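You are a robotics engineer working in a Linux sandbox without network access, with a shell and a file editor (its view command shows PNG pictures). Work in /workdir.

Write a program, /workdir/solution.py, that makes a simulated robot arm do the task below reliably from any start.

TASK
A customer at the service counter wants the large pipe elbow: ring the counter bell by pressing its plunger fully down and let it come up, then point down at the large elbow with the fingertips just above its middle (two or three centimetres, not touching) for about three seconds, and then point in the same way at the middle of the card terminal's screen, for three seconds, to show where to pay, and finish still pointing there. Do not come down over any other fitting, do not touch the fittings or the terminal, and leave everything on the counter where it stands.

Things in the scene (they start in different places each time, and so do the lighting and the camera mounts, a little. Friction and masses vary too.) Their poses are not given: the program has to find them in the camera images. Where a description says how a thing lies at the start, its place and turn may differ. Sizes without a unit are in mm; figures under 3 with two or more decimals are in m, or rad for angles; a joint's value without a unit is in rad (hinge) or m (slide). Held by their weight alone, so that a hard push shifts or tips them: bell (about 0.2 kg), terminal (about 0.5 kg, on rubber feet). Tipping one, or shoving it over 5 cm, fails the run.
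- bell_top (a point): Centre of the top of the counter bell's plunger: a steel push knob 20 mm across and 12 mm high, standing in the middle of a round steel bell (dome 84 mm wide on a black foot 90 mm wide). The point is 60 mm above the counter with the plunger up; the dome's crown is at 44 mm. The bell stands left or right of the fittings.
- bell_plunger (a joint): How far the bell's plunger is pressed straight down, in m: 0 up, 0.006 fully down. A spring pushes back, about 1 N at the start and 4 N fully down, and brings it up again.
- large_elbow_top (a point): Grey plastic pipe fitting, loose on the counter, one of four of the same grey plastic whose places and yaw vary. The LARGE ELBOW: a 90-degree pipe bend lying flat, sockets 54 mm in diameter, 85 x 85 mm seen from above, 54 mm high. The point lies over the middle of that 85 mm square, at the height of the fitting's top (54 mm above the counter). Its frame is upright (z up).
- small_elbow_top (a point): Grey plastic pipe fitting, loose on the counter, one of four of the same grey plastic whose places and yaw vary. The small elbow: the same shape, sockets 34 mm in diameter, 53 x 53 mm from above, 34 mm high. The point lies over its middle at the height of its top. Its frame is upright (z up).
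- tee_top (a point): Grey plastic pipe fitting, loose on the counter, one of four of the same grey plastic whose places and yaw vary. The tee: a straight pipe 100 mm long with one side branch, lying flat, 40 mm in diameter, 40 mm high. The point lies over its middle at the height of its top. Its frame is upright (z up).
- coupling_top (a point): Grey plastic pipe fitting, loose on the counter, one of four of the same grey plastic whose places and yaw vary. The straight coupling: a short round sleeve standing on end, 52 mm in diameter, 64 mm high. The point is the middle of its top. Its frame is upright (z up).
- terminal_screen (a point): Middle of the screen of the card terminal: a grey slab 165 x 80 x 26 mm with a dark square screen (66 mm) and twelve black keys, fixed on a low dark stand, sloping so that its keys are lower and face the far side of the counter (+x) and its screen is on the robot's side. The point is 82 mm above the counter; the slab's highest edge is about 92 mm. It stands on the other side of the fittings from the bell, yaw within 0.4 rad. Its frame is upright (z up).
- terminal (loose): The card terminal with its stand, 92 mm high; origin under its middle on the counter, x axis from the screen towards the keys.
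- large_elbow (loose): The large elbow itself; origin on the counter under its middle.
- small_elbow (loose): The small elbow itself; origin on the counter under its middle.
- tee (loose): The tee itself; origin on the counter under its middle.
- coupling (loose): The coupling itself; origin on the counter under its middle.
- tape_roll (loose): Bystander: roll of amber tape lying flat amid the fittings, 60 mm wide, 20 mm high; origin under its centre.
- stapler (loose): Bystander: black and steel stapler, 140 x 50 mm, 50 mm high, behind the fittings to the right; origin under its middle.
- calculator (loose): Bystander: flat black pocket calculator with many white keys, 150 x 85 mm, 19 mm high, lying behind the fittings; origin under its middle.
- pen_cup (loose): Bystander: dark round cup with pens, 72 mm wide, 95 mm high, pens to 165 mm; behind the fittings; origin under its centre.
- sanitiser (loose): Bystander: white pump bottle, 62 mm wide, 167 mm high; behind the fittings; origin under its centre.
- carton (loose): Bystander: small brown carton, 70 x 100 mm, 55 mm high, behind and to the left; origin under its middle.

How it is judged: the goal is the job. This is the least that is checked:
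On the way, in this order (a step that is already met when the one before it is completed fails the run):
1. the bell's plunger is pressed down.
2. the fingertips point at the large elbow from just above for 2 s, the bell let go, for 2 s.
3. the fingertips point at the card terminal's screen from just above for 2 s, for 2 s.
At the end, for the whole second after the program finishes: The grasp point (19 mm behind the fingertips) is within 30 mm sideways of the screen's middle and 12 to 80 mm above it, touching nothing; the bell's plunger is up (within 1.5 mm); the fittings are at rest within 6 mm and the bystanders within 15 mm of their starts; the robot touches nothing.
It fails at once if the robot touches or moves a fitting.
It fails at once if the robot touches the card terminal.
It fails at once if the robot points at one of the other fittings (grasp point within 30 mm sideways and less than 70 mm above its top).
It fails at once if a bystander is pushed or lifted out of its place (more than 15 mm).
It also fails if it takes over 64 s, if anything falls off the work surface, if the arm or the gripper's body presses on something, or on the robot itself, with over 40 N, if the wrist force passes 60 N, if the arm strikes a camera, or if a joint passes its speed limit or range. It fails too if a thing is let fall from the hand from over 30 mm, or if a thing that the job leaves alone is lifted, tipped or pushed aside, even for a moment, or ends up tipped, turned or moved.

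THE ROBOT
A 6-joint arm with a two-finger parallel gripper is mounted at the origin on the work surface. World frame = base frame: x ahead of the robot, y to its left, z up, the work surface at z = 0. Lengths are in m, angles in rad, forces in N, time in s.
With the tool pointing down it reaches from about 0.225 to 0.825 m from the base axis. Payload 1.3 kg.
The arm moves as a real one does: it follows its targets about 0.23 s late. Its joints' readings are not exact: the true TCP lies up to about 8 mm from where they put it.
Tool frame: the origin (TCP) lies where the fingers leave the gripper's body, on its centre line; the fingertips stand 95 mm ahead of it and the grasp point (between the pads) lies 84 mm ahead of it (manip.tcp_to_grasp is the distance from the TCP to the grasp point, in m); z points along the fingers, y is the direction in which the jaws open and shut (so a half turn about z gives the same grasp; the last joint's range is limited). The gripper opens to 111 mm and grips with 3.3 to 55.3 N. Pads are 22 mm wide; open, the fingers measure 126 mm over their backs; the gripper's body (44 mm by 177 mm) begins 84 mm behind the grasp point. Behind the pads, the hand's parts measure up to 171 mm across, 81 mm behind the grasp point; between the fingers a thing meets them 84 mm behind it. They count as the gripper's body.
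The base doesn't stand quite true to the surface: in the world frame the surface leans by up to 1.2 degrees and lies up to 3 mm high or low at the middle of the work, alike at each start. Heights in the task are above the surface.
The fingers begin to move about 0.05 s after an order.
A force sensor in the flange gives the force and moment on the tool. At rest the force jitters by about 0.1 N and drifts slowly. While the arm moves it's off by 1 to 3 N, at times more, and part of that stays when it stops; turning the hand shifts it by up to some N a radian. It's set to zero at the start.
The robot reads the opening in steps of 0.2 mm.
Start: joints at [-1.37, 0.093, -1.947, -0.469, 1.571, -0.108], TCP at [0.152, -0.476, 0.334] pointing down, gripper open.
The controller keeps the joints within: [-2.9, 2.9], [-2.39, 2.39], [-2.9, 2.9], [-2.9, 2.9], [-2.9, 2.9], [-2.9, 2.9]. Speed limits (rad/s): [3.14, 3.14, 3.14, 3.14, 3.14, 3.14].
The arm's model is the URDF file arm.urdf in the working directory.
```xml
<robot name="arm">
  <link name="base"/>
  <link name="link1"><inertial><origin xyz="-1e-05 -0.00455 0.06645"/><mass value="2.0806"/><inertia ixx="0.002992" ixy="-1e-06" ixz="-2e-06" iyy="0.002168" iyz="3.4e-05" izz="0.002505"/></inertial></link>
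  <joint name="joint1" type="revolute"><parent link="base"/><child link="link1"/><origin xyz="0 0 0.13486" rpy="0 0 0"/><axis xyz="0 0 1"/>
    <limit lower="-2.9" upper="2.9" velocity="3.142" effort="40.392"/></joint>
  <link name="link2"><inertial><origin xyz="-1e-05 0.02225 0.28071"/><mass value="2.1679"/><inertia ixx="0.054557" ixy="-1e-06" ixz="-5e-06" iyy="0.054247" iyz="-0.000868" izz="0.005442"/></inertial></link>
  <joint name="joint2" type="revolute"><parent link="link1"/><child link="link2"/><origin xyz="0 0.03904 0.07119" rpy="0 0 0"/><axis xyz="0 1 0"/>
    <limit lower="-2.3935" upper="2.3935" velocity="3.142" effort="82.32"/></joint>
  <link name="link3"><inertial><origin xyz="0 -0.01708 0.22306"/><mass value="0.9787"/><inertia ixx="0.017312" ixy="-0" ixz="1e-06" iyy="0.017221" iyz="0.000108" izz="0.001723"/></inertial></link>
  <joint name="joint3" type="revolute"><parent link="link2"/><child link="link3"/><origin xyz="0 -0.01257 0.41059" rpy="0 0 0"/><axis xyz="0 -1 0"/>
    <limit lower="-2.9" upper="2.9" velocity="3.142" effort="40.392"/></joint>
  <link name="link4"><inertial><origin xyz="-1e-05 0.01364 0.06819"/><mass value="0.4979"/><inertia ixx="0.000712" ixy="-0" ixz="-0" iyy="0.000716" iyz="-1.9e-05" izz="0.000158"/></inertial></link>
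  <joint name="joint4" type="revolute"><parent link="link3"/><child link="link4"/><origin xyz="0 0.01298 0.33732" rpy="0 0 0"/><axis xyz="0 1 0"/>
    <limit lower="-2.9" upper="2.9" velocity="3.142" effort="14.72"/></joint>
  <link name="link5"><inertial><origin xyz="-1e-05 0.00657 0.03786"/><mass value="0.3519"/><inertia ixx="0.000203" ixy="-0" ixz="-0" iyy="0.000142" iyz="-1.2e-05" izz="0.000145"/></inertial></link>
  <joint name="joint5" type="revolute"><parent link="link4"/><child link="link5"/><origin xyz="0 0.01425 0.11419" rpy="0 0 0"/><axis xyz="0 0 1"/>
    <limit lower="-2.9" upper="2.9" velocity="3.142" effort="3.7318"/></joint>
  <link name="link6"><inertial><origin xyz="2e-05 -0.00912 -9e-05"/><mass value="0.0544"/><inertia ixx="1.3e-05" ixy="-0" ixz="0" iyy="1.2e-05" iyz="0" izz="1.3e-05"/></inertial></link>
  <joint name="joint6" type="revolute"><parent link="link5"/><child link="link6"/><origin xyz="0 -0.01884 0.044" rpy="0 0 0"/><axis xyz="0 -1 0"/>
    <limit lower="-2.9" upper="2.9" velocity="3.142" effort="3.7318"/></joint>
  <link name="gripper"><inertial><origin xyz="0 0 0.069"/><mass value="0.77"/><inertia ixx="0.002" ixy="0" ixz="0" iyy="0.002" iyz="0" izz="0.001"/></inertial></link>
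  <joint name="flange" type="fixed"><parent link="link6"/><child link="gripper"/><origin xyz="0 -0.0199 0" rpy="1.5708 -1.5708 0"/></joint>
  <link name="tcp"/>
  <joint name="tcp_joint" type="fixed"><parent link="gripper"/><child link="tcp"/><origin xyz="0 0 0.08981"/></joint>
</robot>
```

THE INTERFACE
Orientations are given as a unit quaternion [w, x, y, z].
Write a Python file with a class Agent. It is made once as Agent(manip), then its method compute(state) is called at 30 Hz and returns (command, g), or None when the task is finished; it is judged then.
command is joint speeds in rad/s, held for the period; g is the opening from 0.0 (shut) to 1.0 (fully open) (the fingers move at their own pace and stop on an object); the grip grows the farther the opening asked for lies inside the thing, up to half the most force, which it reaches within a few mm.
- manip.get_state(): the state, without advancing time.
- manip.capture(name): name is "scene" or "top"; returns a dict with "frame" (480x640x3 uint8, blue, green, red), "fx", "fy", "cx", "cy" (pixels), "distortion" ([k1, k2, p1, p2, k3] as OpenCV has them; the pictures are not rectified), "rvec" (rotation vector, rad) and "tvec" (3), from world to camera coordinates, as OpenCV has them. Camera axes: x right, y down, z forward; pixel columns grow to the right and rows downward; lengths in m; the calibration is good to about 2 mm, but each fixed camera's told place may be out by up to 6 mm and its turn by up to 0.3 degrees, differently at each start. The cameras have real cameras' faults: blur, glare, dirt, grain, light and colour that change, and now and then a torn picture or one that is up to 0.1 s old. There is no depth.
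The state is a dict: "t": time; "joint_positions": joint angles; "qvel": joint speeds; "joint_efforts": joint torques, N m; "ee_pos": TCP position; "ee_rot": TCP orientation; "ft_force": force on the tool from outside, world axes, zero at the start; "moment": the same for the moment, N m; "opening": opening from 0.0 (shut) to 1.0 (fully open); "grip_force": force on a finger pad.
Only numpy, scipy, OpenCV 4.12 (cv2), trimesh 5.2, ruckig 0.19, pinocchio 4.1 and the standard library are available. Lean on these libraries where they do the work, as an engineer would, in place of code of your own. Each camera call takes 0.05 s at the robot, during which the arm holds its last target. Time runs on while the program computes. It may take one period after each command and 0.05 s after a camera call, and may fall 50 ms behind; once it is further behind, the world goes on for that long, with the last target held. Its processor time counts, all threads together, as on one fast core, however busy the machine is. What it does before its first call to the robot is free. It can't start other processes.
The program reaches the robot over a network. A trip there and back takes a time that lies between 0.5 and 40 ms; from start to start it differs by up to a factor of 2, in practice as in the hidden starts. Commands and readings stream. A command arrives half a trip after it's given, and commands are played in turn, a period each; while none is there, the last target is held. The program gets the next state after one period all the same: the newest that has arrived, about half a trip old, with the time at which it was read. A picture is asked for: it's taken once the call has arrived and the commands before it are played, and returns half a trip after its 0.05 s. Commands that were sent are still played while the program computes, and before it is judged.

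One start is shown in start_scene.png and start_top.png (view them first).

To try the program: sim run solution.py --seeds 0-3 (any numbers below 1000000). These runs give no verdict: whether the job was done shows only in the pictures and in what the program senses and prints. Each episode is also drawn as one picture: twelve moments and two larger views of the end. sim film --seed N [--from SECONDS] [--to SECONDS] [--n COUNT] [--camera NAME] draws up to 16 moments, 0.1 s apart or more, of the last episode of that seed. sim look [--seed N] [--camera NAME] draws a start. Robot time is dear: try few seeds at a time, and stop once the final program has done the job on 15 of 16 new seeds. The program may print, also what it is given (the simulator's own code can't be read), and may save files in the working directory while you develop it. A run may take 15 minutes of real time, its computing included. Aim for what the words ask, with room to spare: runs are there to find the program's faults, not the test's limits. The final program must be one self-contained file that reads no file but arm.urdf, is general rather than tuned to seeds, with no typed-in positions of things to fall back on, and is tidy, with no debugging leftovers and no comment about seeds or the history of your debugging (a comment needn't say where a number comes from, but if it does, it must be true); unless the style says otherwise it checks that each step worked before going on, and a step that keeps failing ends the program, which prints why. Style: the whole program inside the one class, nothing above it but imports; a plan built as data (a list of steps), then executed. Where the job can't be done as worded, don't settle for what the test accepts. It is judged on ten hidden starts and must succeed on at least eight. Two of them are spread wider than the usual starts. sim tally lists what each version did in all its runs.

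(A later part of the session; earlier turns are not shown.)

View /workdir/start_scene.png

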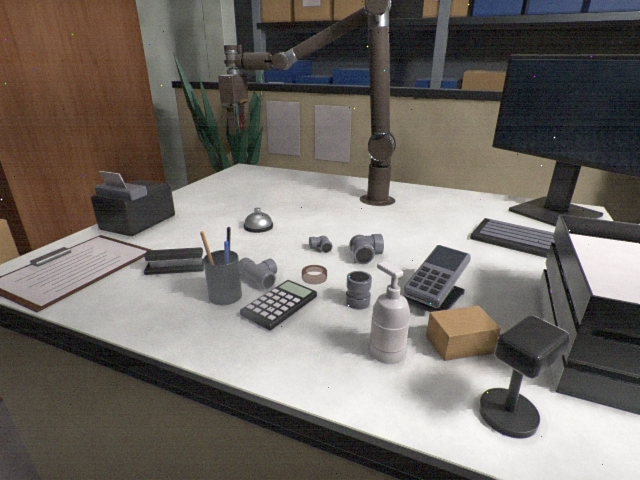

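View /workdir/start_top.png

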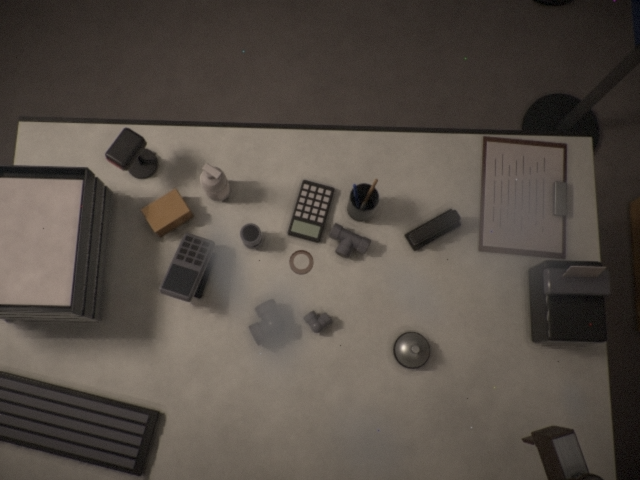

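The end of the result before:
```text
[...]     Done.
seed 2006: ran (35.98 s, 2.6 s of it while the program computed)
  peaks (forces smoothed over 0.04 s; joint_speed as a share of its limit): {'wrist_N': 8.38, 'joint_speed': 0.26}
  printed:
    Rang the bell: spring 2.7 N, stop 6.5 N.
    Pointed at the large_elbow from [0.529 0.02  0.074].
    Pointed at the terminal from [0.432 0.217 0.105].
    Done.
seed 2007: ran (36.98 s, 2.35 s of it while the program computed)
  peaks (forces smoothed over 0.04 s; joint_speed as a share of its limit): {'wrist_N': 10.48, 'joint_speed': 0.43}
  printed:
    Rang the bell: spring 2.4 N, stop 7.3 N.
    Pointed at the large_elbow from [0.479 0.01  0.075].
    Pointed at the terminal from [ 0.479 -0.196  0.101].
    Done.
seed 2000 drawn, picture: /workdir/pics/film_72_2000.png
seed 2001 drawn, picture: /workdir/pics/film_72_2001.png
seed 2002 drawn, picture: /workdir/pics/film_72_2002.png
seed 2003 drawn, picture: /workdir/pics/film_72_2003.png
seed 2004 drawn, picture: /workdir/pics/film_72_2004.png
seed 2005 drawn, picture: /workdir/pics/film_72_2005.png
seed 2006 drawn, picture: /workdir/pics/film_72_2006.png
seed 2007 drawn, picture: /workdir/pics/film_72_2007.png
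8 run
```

```bash
cd /workdir; sim film --seed 2000 --from 23.5 --to 35.5 --n 2 --camera scene; python -c "
import cv2,glob,os
f=max(glob.glob('pics/*'),key=os.path.getmtime); print(f,cv2.imread(f).shape)"
```

```text
picture: /workdir/pics/part_0_2000.png
pics/part_0_2000.png (450, 1200, 3)
```

```bash
cd /workdir; cat > dev/mont.py <<'E'
import sys,subprocess,cv2,numpy as np,glob
R=[]
for s in range(int(sys.argv[1]),int(sys.argv[2])+1):
    f=subprocess.run(f'sim film --seed {s} --from 23.5 --to 34.8 --n 2 --camera scene',shell=True,capture_output=True,text=True).stdout.split()[-1]
    im=cv2.imread(f); e=cv2.imread(glob.glob(f'pics/film_*_{s}.png')[-1])[675:,:600]
    r=np.hstack([im[90:330,130:490],im[90:330,730:1090],e[130:370,130:470]]); r=cv2.resize(r,None,fx=1.8,fy=1.8,interpolation=cv2.INTER_CUBIC); cv2.putText(r,str(s),(5,25),0,.8,(0,255,255),2); R.append(r)
for k in(0,1): cv2.imwrite(f'pics/m{k}.png',np.vstack(R[4*k:4*k+4]))
E
python dev/mont.py 2000 2007
```

View /workdir/pics/m0.png

View /workdir/pics/m1.png

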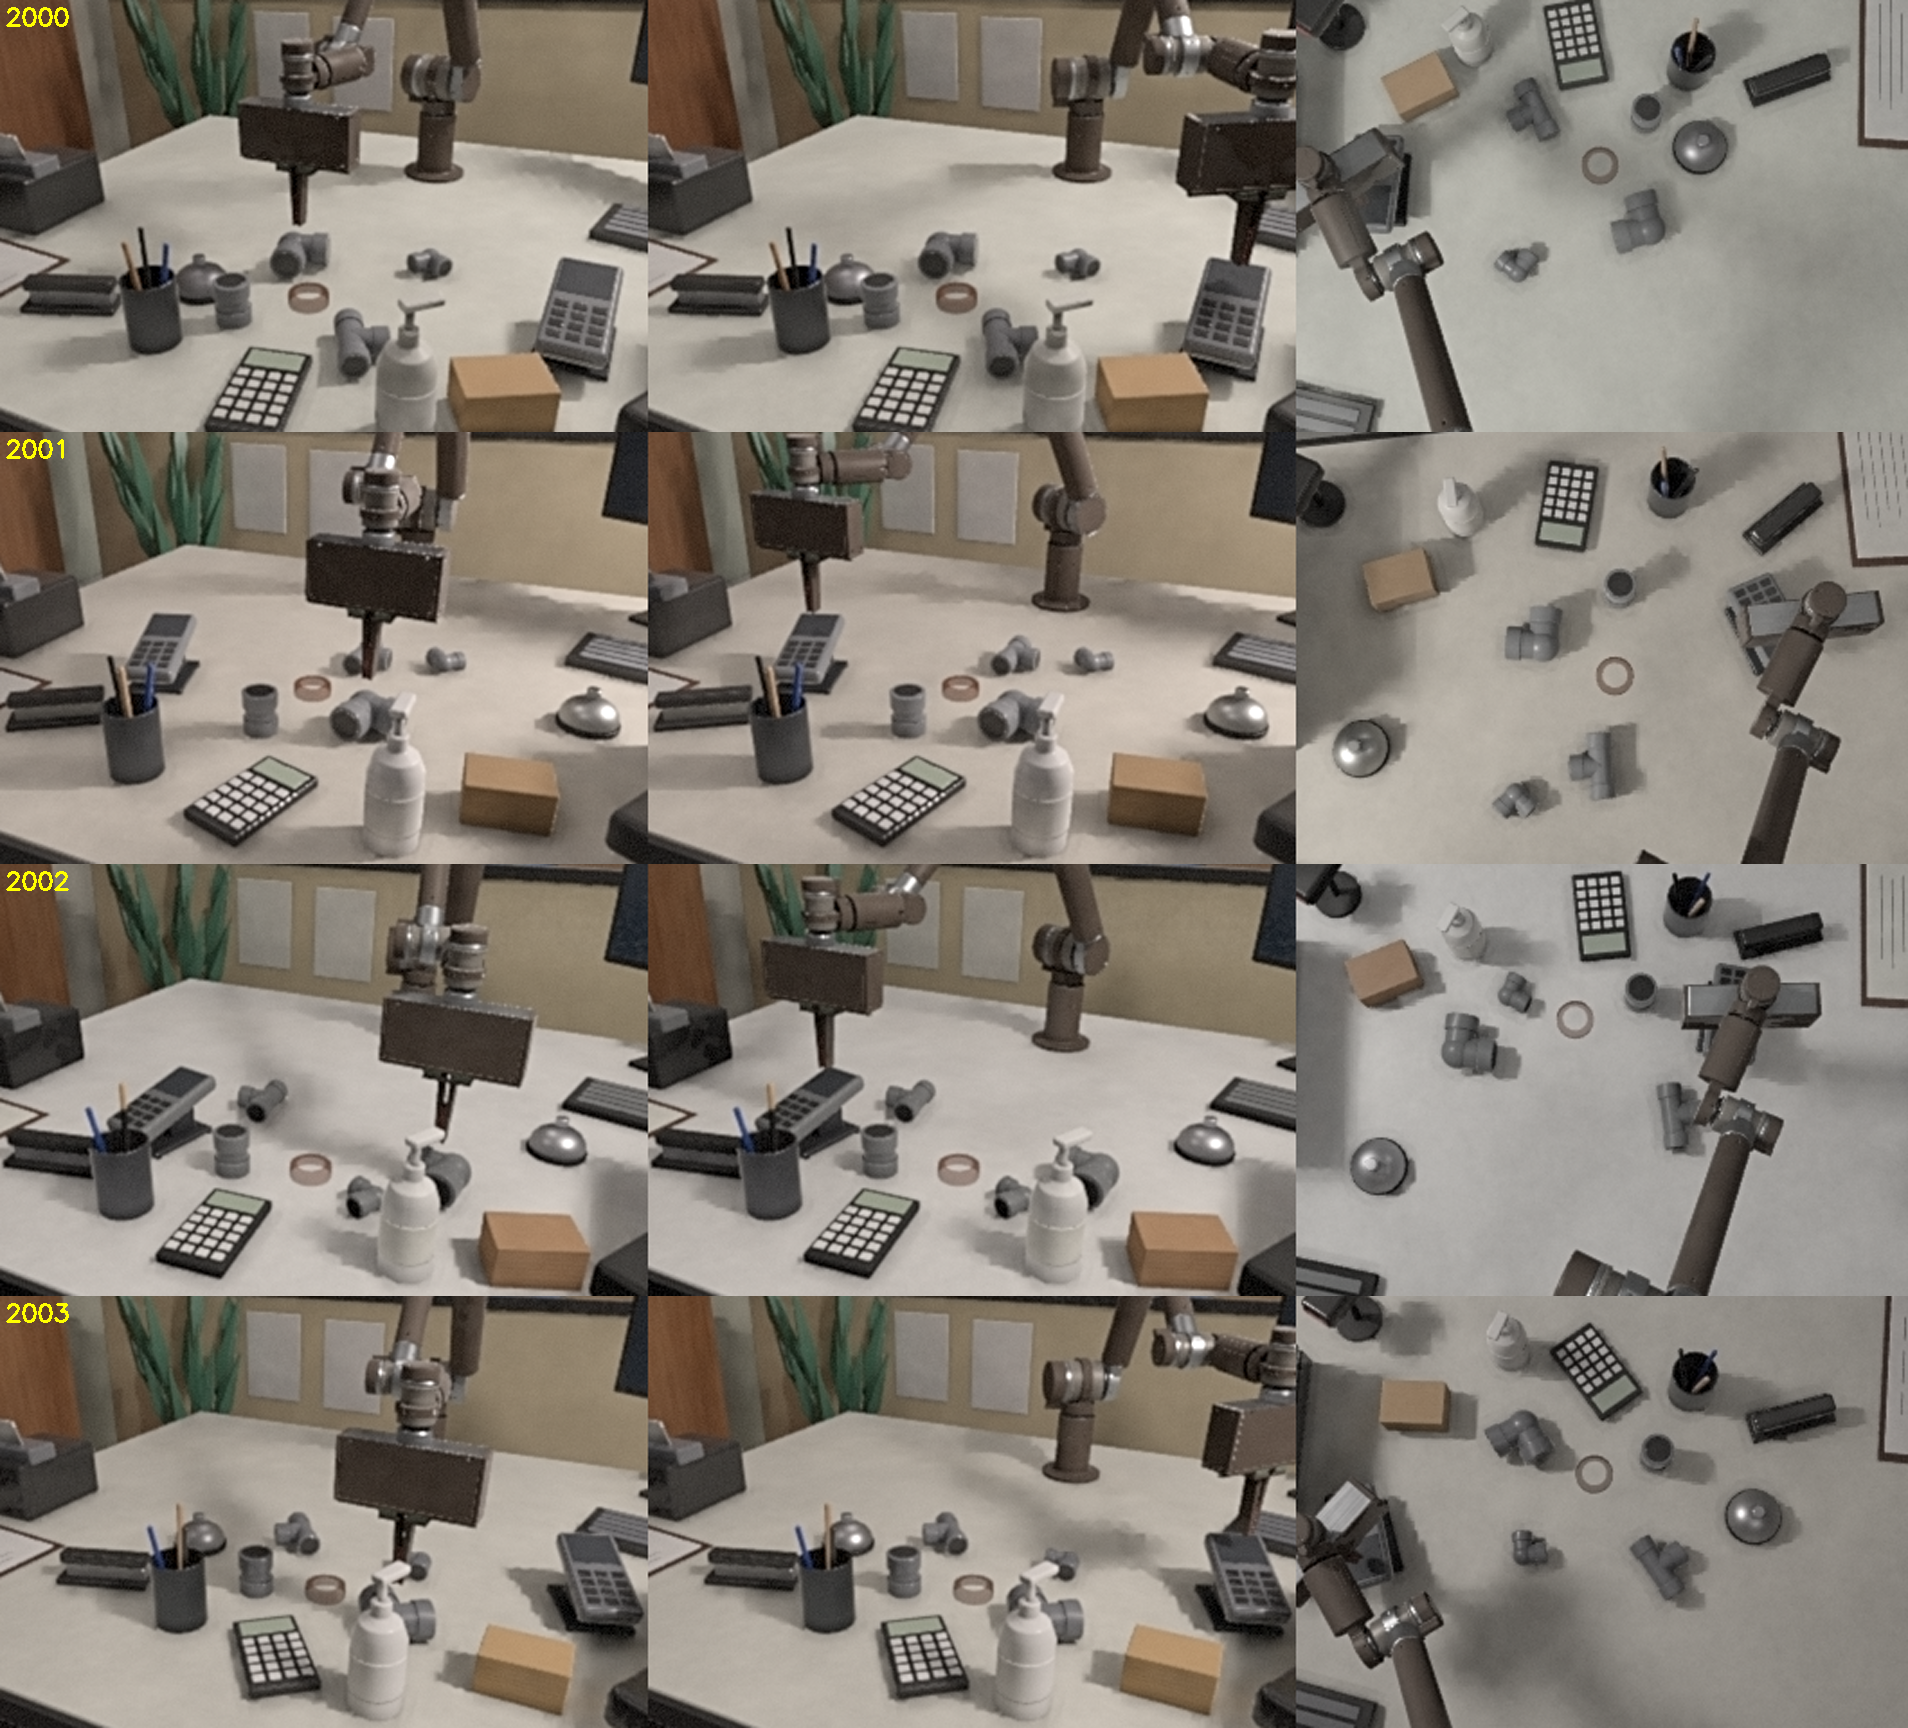

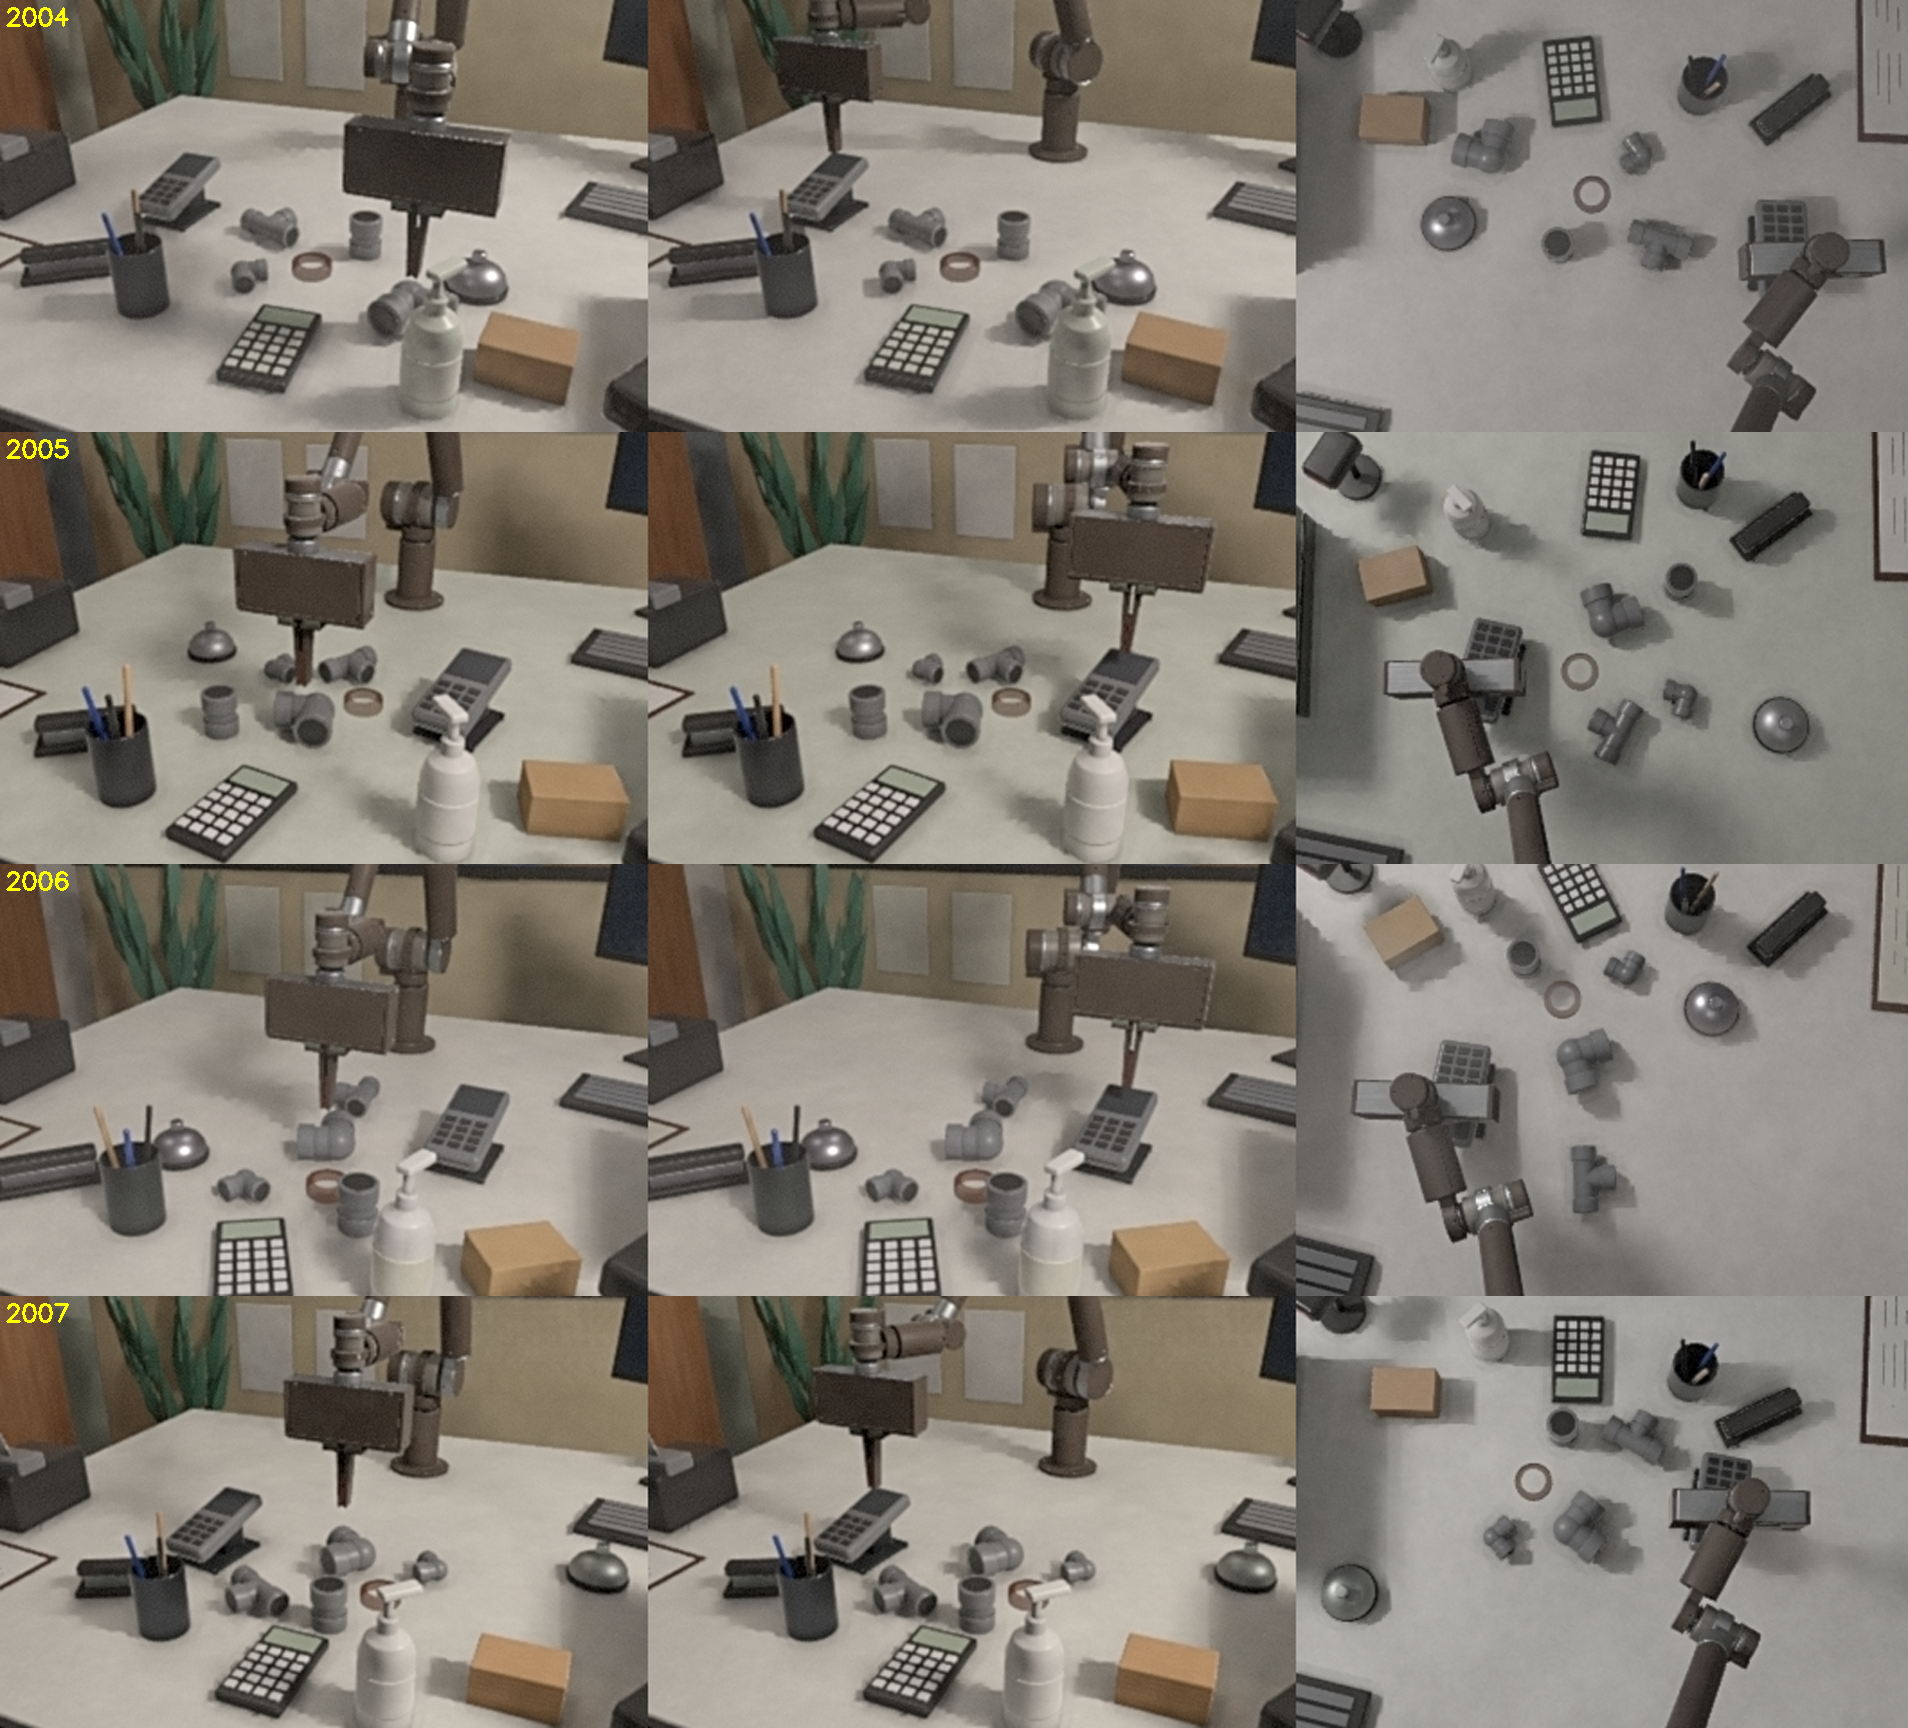

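```bash
cd /workdir; sim film --seed 2007 --from 22.5 --to 28 --n 12 --camera scene; cp $(ls -t pics/part_*2007* | head -1) pics/z.png; sim run solution.py --seeds 2008-2015 | tee dev/final2.txt | grep -v "drawn\|printed" | cut -c1-160; sed -i 's/--from 23.5/--from 24.3/' dev/mont.py; python dev/mont.py 2008 2015
```

View /workdir/pics/z.png

View /workdir/pics/m0.png

View /workdir/pics/m1.png

```text
picture: /workdir/pics/part_9_2007.png
seed 2008: ran (36.08 s, 2.85 s of it while the program computed)
  peaks (forces smoothed over 0.04 s; joint_speed as a share of its limit): {'wrist_N': 9.66, 'joint_speed': 0.29}
    Rang the bell: spring 2.7 N, stop 7.2 N.
    Pointed at the large_elbow from [ 0.418 -0.077  0.075].
    Pointed at the terminal from [0.345 0.287 0.106].
    Done.
seed 2009: ran (35.47 s, 2.59 s of it while the program computed)
  peaks (forces smoothed over 0.04 s; joint_speed as a share of its limit): {'wrist_N': 8.81, 'joint_speed': 0.29}
    Rang the bell: spring 2.7 N, stop 6.5 N.
    Pointed at the large_elbow from [0.68  0.003 0.074].
    Pointed at the terminal from [0.549 0.168 0.105].
    Done.
seed 2010: ran (37.1 s, 2.39 s of it while the program computed)
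  peaks (forces smoothed over 0.04 s; joint_speed as a share of its limit): {'wrist_N': 9.63, 'joint_speed': 0.4}
    Rang the bell: spring 2.4 N, stop 7.0 N.
    Pointed at the large_elbow from [0.665 0.019 0.073].
    Pointed at the terminal from [ 0.549 -0.3    0.097].
    Done.
seed 2011: ran (36.72 s, 2.28 s of it while the program computed)
  peaks (forces smoothed over 0.04 s; joint_speed as a share of its limit): {'wrist_N': 9.85, 'joint_speed': 0.38}
    Rang the bell: spring 2.1 N, stop 6.9 N.
    Pointed at the large_elbow from [0.47  0.016 0.074].
    Pointed at the terminal from [ 0.517 -0.38   0.095].
    Done.
seed 2012: ran (37.17 s, 2.53 s of it while the program computed)
  peaks (forces smoothed over 0.04 s; joint_speed as a share of its limit): {'wrist_N': 10.19, 'joint_speed': 0.41}
    Rang the bell: spring 2.8 N, stop 6.9 N.
    Pointed at the large_elbow from [0.596 0.111 0.075].
    Pointed at the terminal from [ 0.433 -0.371  0.096].
    Done.
seed 2013: ran (35.93 s, 2.81 s of it while the program computed)
  peaks (forces smoothed over 0.04 s; joint_speed as a share of its limit): {'wrist_N': 10.6, 'joint_speed': 0.25}
    Rang the bell: spring 2.3 N, stop 7.0 N.
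    Pointed at the large_elbow from [ 0.573 -0.062  0.072].
    Pointed at the terminal from [0.436 0.347 0.106].
    Done.
seed 2014: ran (37.38 s, 2.52 s of it while the program computed)
  peaks (forces smoothed over 0.04 s; joint_speed as a share of its limit): {'wrist_N': 9.15, 'joint_speed': 0.4}
    Rang the bell: spring 2.9 N, stop 7.1 N.
    Pointed at the large_elbow from [ 0.679 -0.132  0.072].
    Pointed at the terminal from [ 0.386 -0.232  0.102].
    Done.
seed 2015: ran (36.23 s, 2.38 s of it while the program computed)
  peaks (forces smoothed over 0.04 s; joint_speed as a share of its limit): {'wrist_N': 8.62, 'joint_speed': 0.28}
    Rang the bell: spring 2.4 N, stop 6.6 N.
    Pointed at the large_elbow from [ 0.467 -0.027  0.075].
    Pointed at the terminal from [0.344 0.268 0.106].
    Done.
8 run
```

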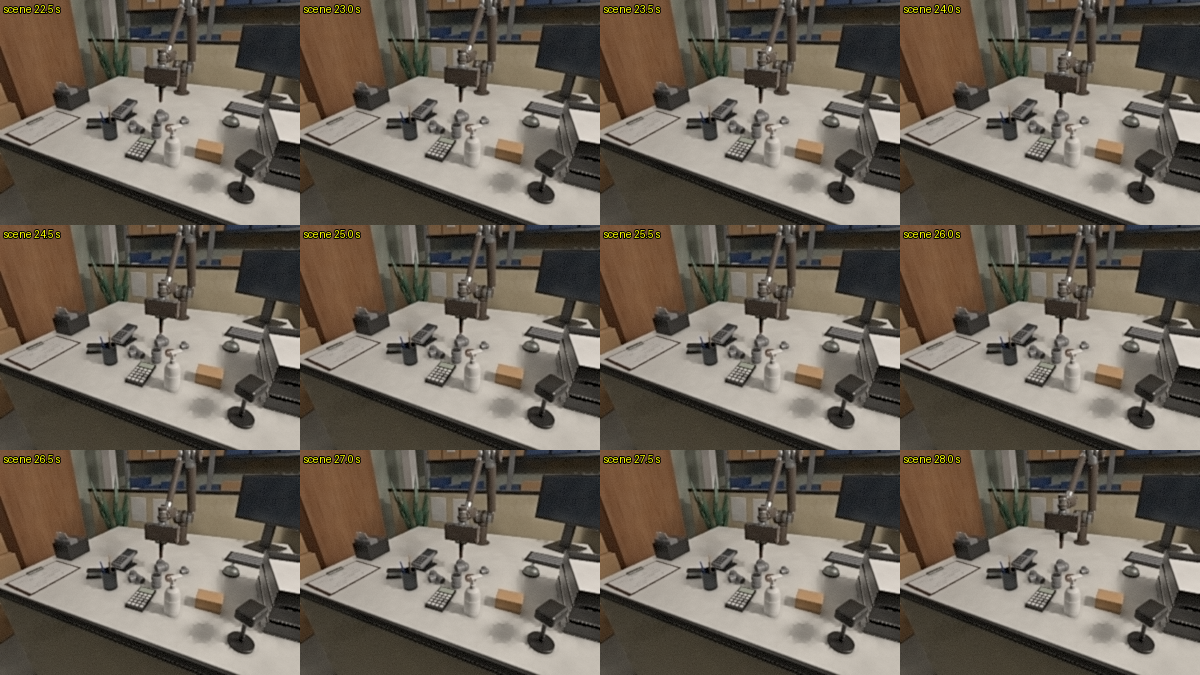

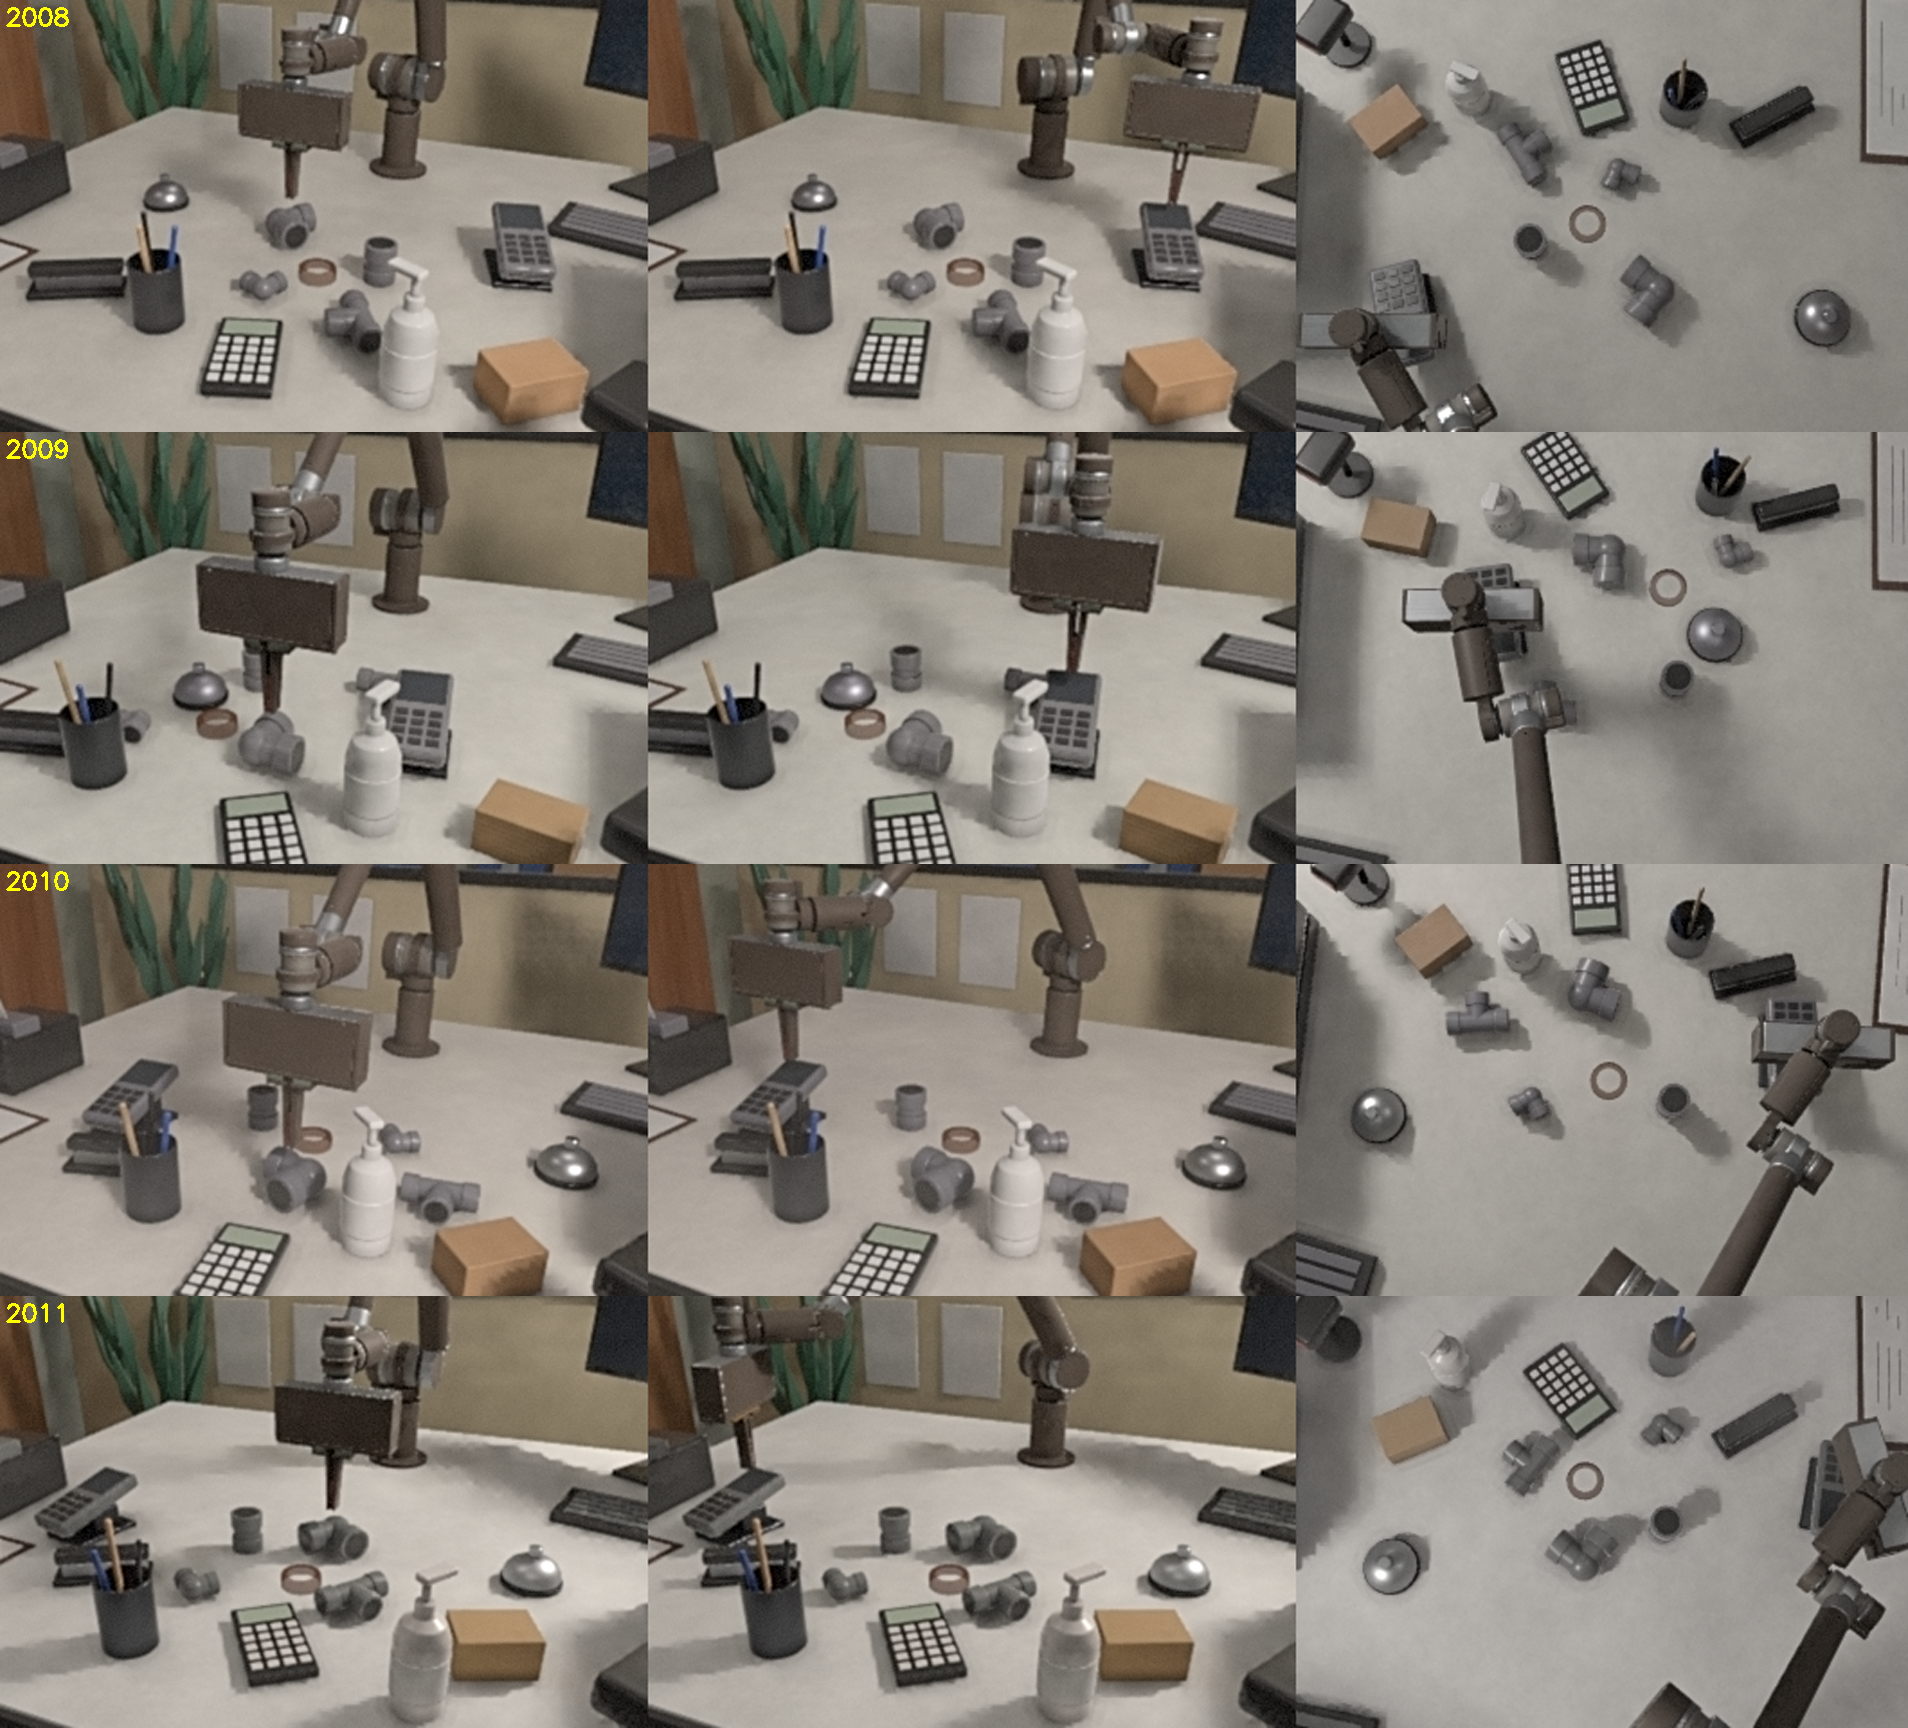

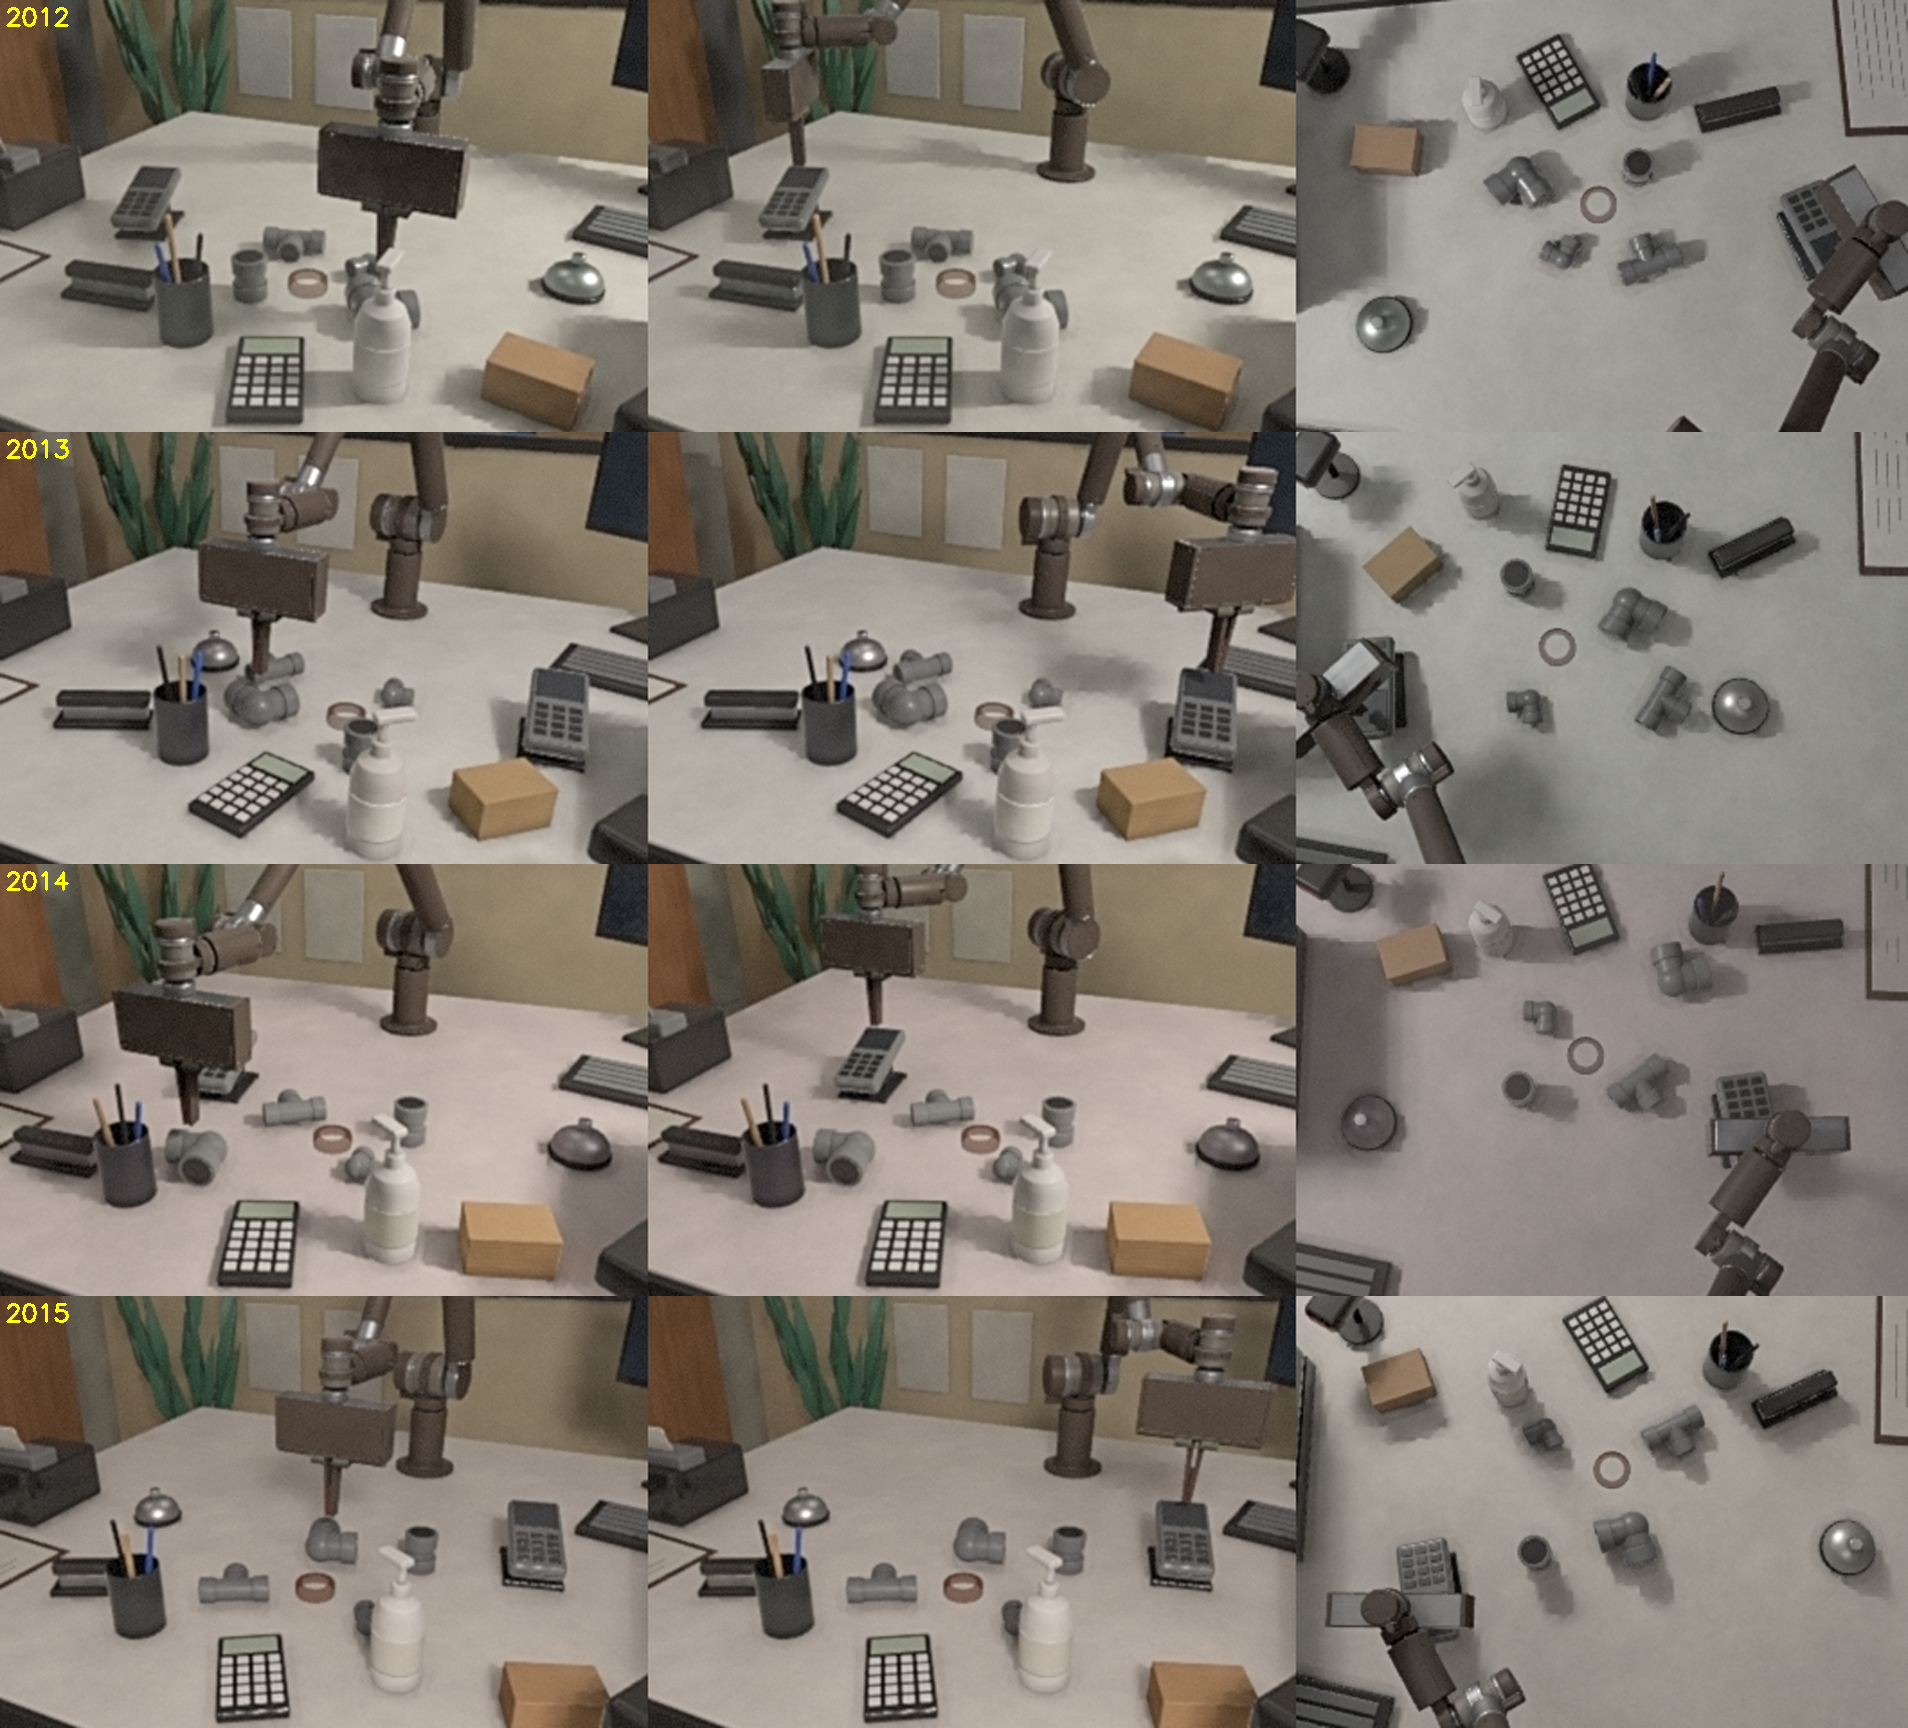

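```bash
cd /workdir; md5sum solution.py; sim tally; python - <<'E'
import re,numpy as np
t=open('dev/final1.txt').read()+open('dev/final2.txt').read()
for n,h in(('large_elbow',.054),('terminal',.082)):
    P=np.array([[float(x) for x in m.split()] for m in re.findall(n+r' from \[(.*?)\]',t)]); g=1000*(P[:,2]-h-(-.0035+.0135*P[:,1]-.003*(P[:,0]-.45))); print(n,len(g),g.min().round(1),g.max().round(1))
E
rm -rf /tmp/F*.npy __pycache__
```

```text
38cc19be3feeca39888cf945ff0587c0  solution.py
version 1, dev/grab.py: 2 runs, on seeds 0-1; peak wrist force 0 N, highest fall 0 mm, largest shift of a thing to be left alone 0 mm
version 2, dev/grab.py: 46 runs, on seeds 2-47; peak wrist force 0 N, highest fall 0 mm, largest shift of a thing to be left alone 0 mm
version 3, dev/explore.py: 1 runs, on seeds 1; peak wrist force 13 N, highest fall 0 mm, largest shift of a thing to be left alone 0 mm
version 4, dev/logged.py: 3 runs, on seeds 100-102; peak wrist force 2 N, highest fall 0 mm, largest shift of a thing to be left alone 0 mm
version 5, dev/logged.py: 3 runs, on seeds 100-102; peak wrist force 9 N, highest fall 0 mm, largest shift of a thing to be left alone 0 mm
version 6, dev/logged.py: 4 runs, on seeds 103-106; peak wrist force 8 N, highest fall 0 mm, largest shift of a thing to be left alone 0 mm
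version 7, dev/logged.py: 3 runs, on seeds 103,106-107; peak wrist force 9 N, highest fall 0 mm, largest shift of a thing to be left alone 0 mm
version 8, dev/logged.py: 2 runs, on seeds 103,108; peak wrist force 11 N, highest fall 0 mm, largest shift of a thing to be left alone 0 mm
version 9, solution.py as it stands: 16 runs, on seeds 2000-2015; peak wrist force 11 N, highest fall 0 mm, largest shift of a thing to be left alone 0 mm
large_elbow 16 22.7 25.4
terminal 16 21.8 26.4
```

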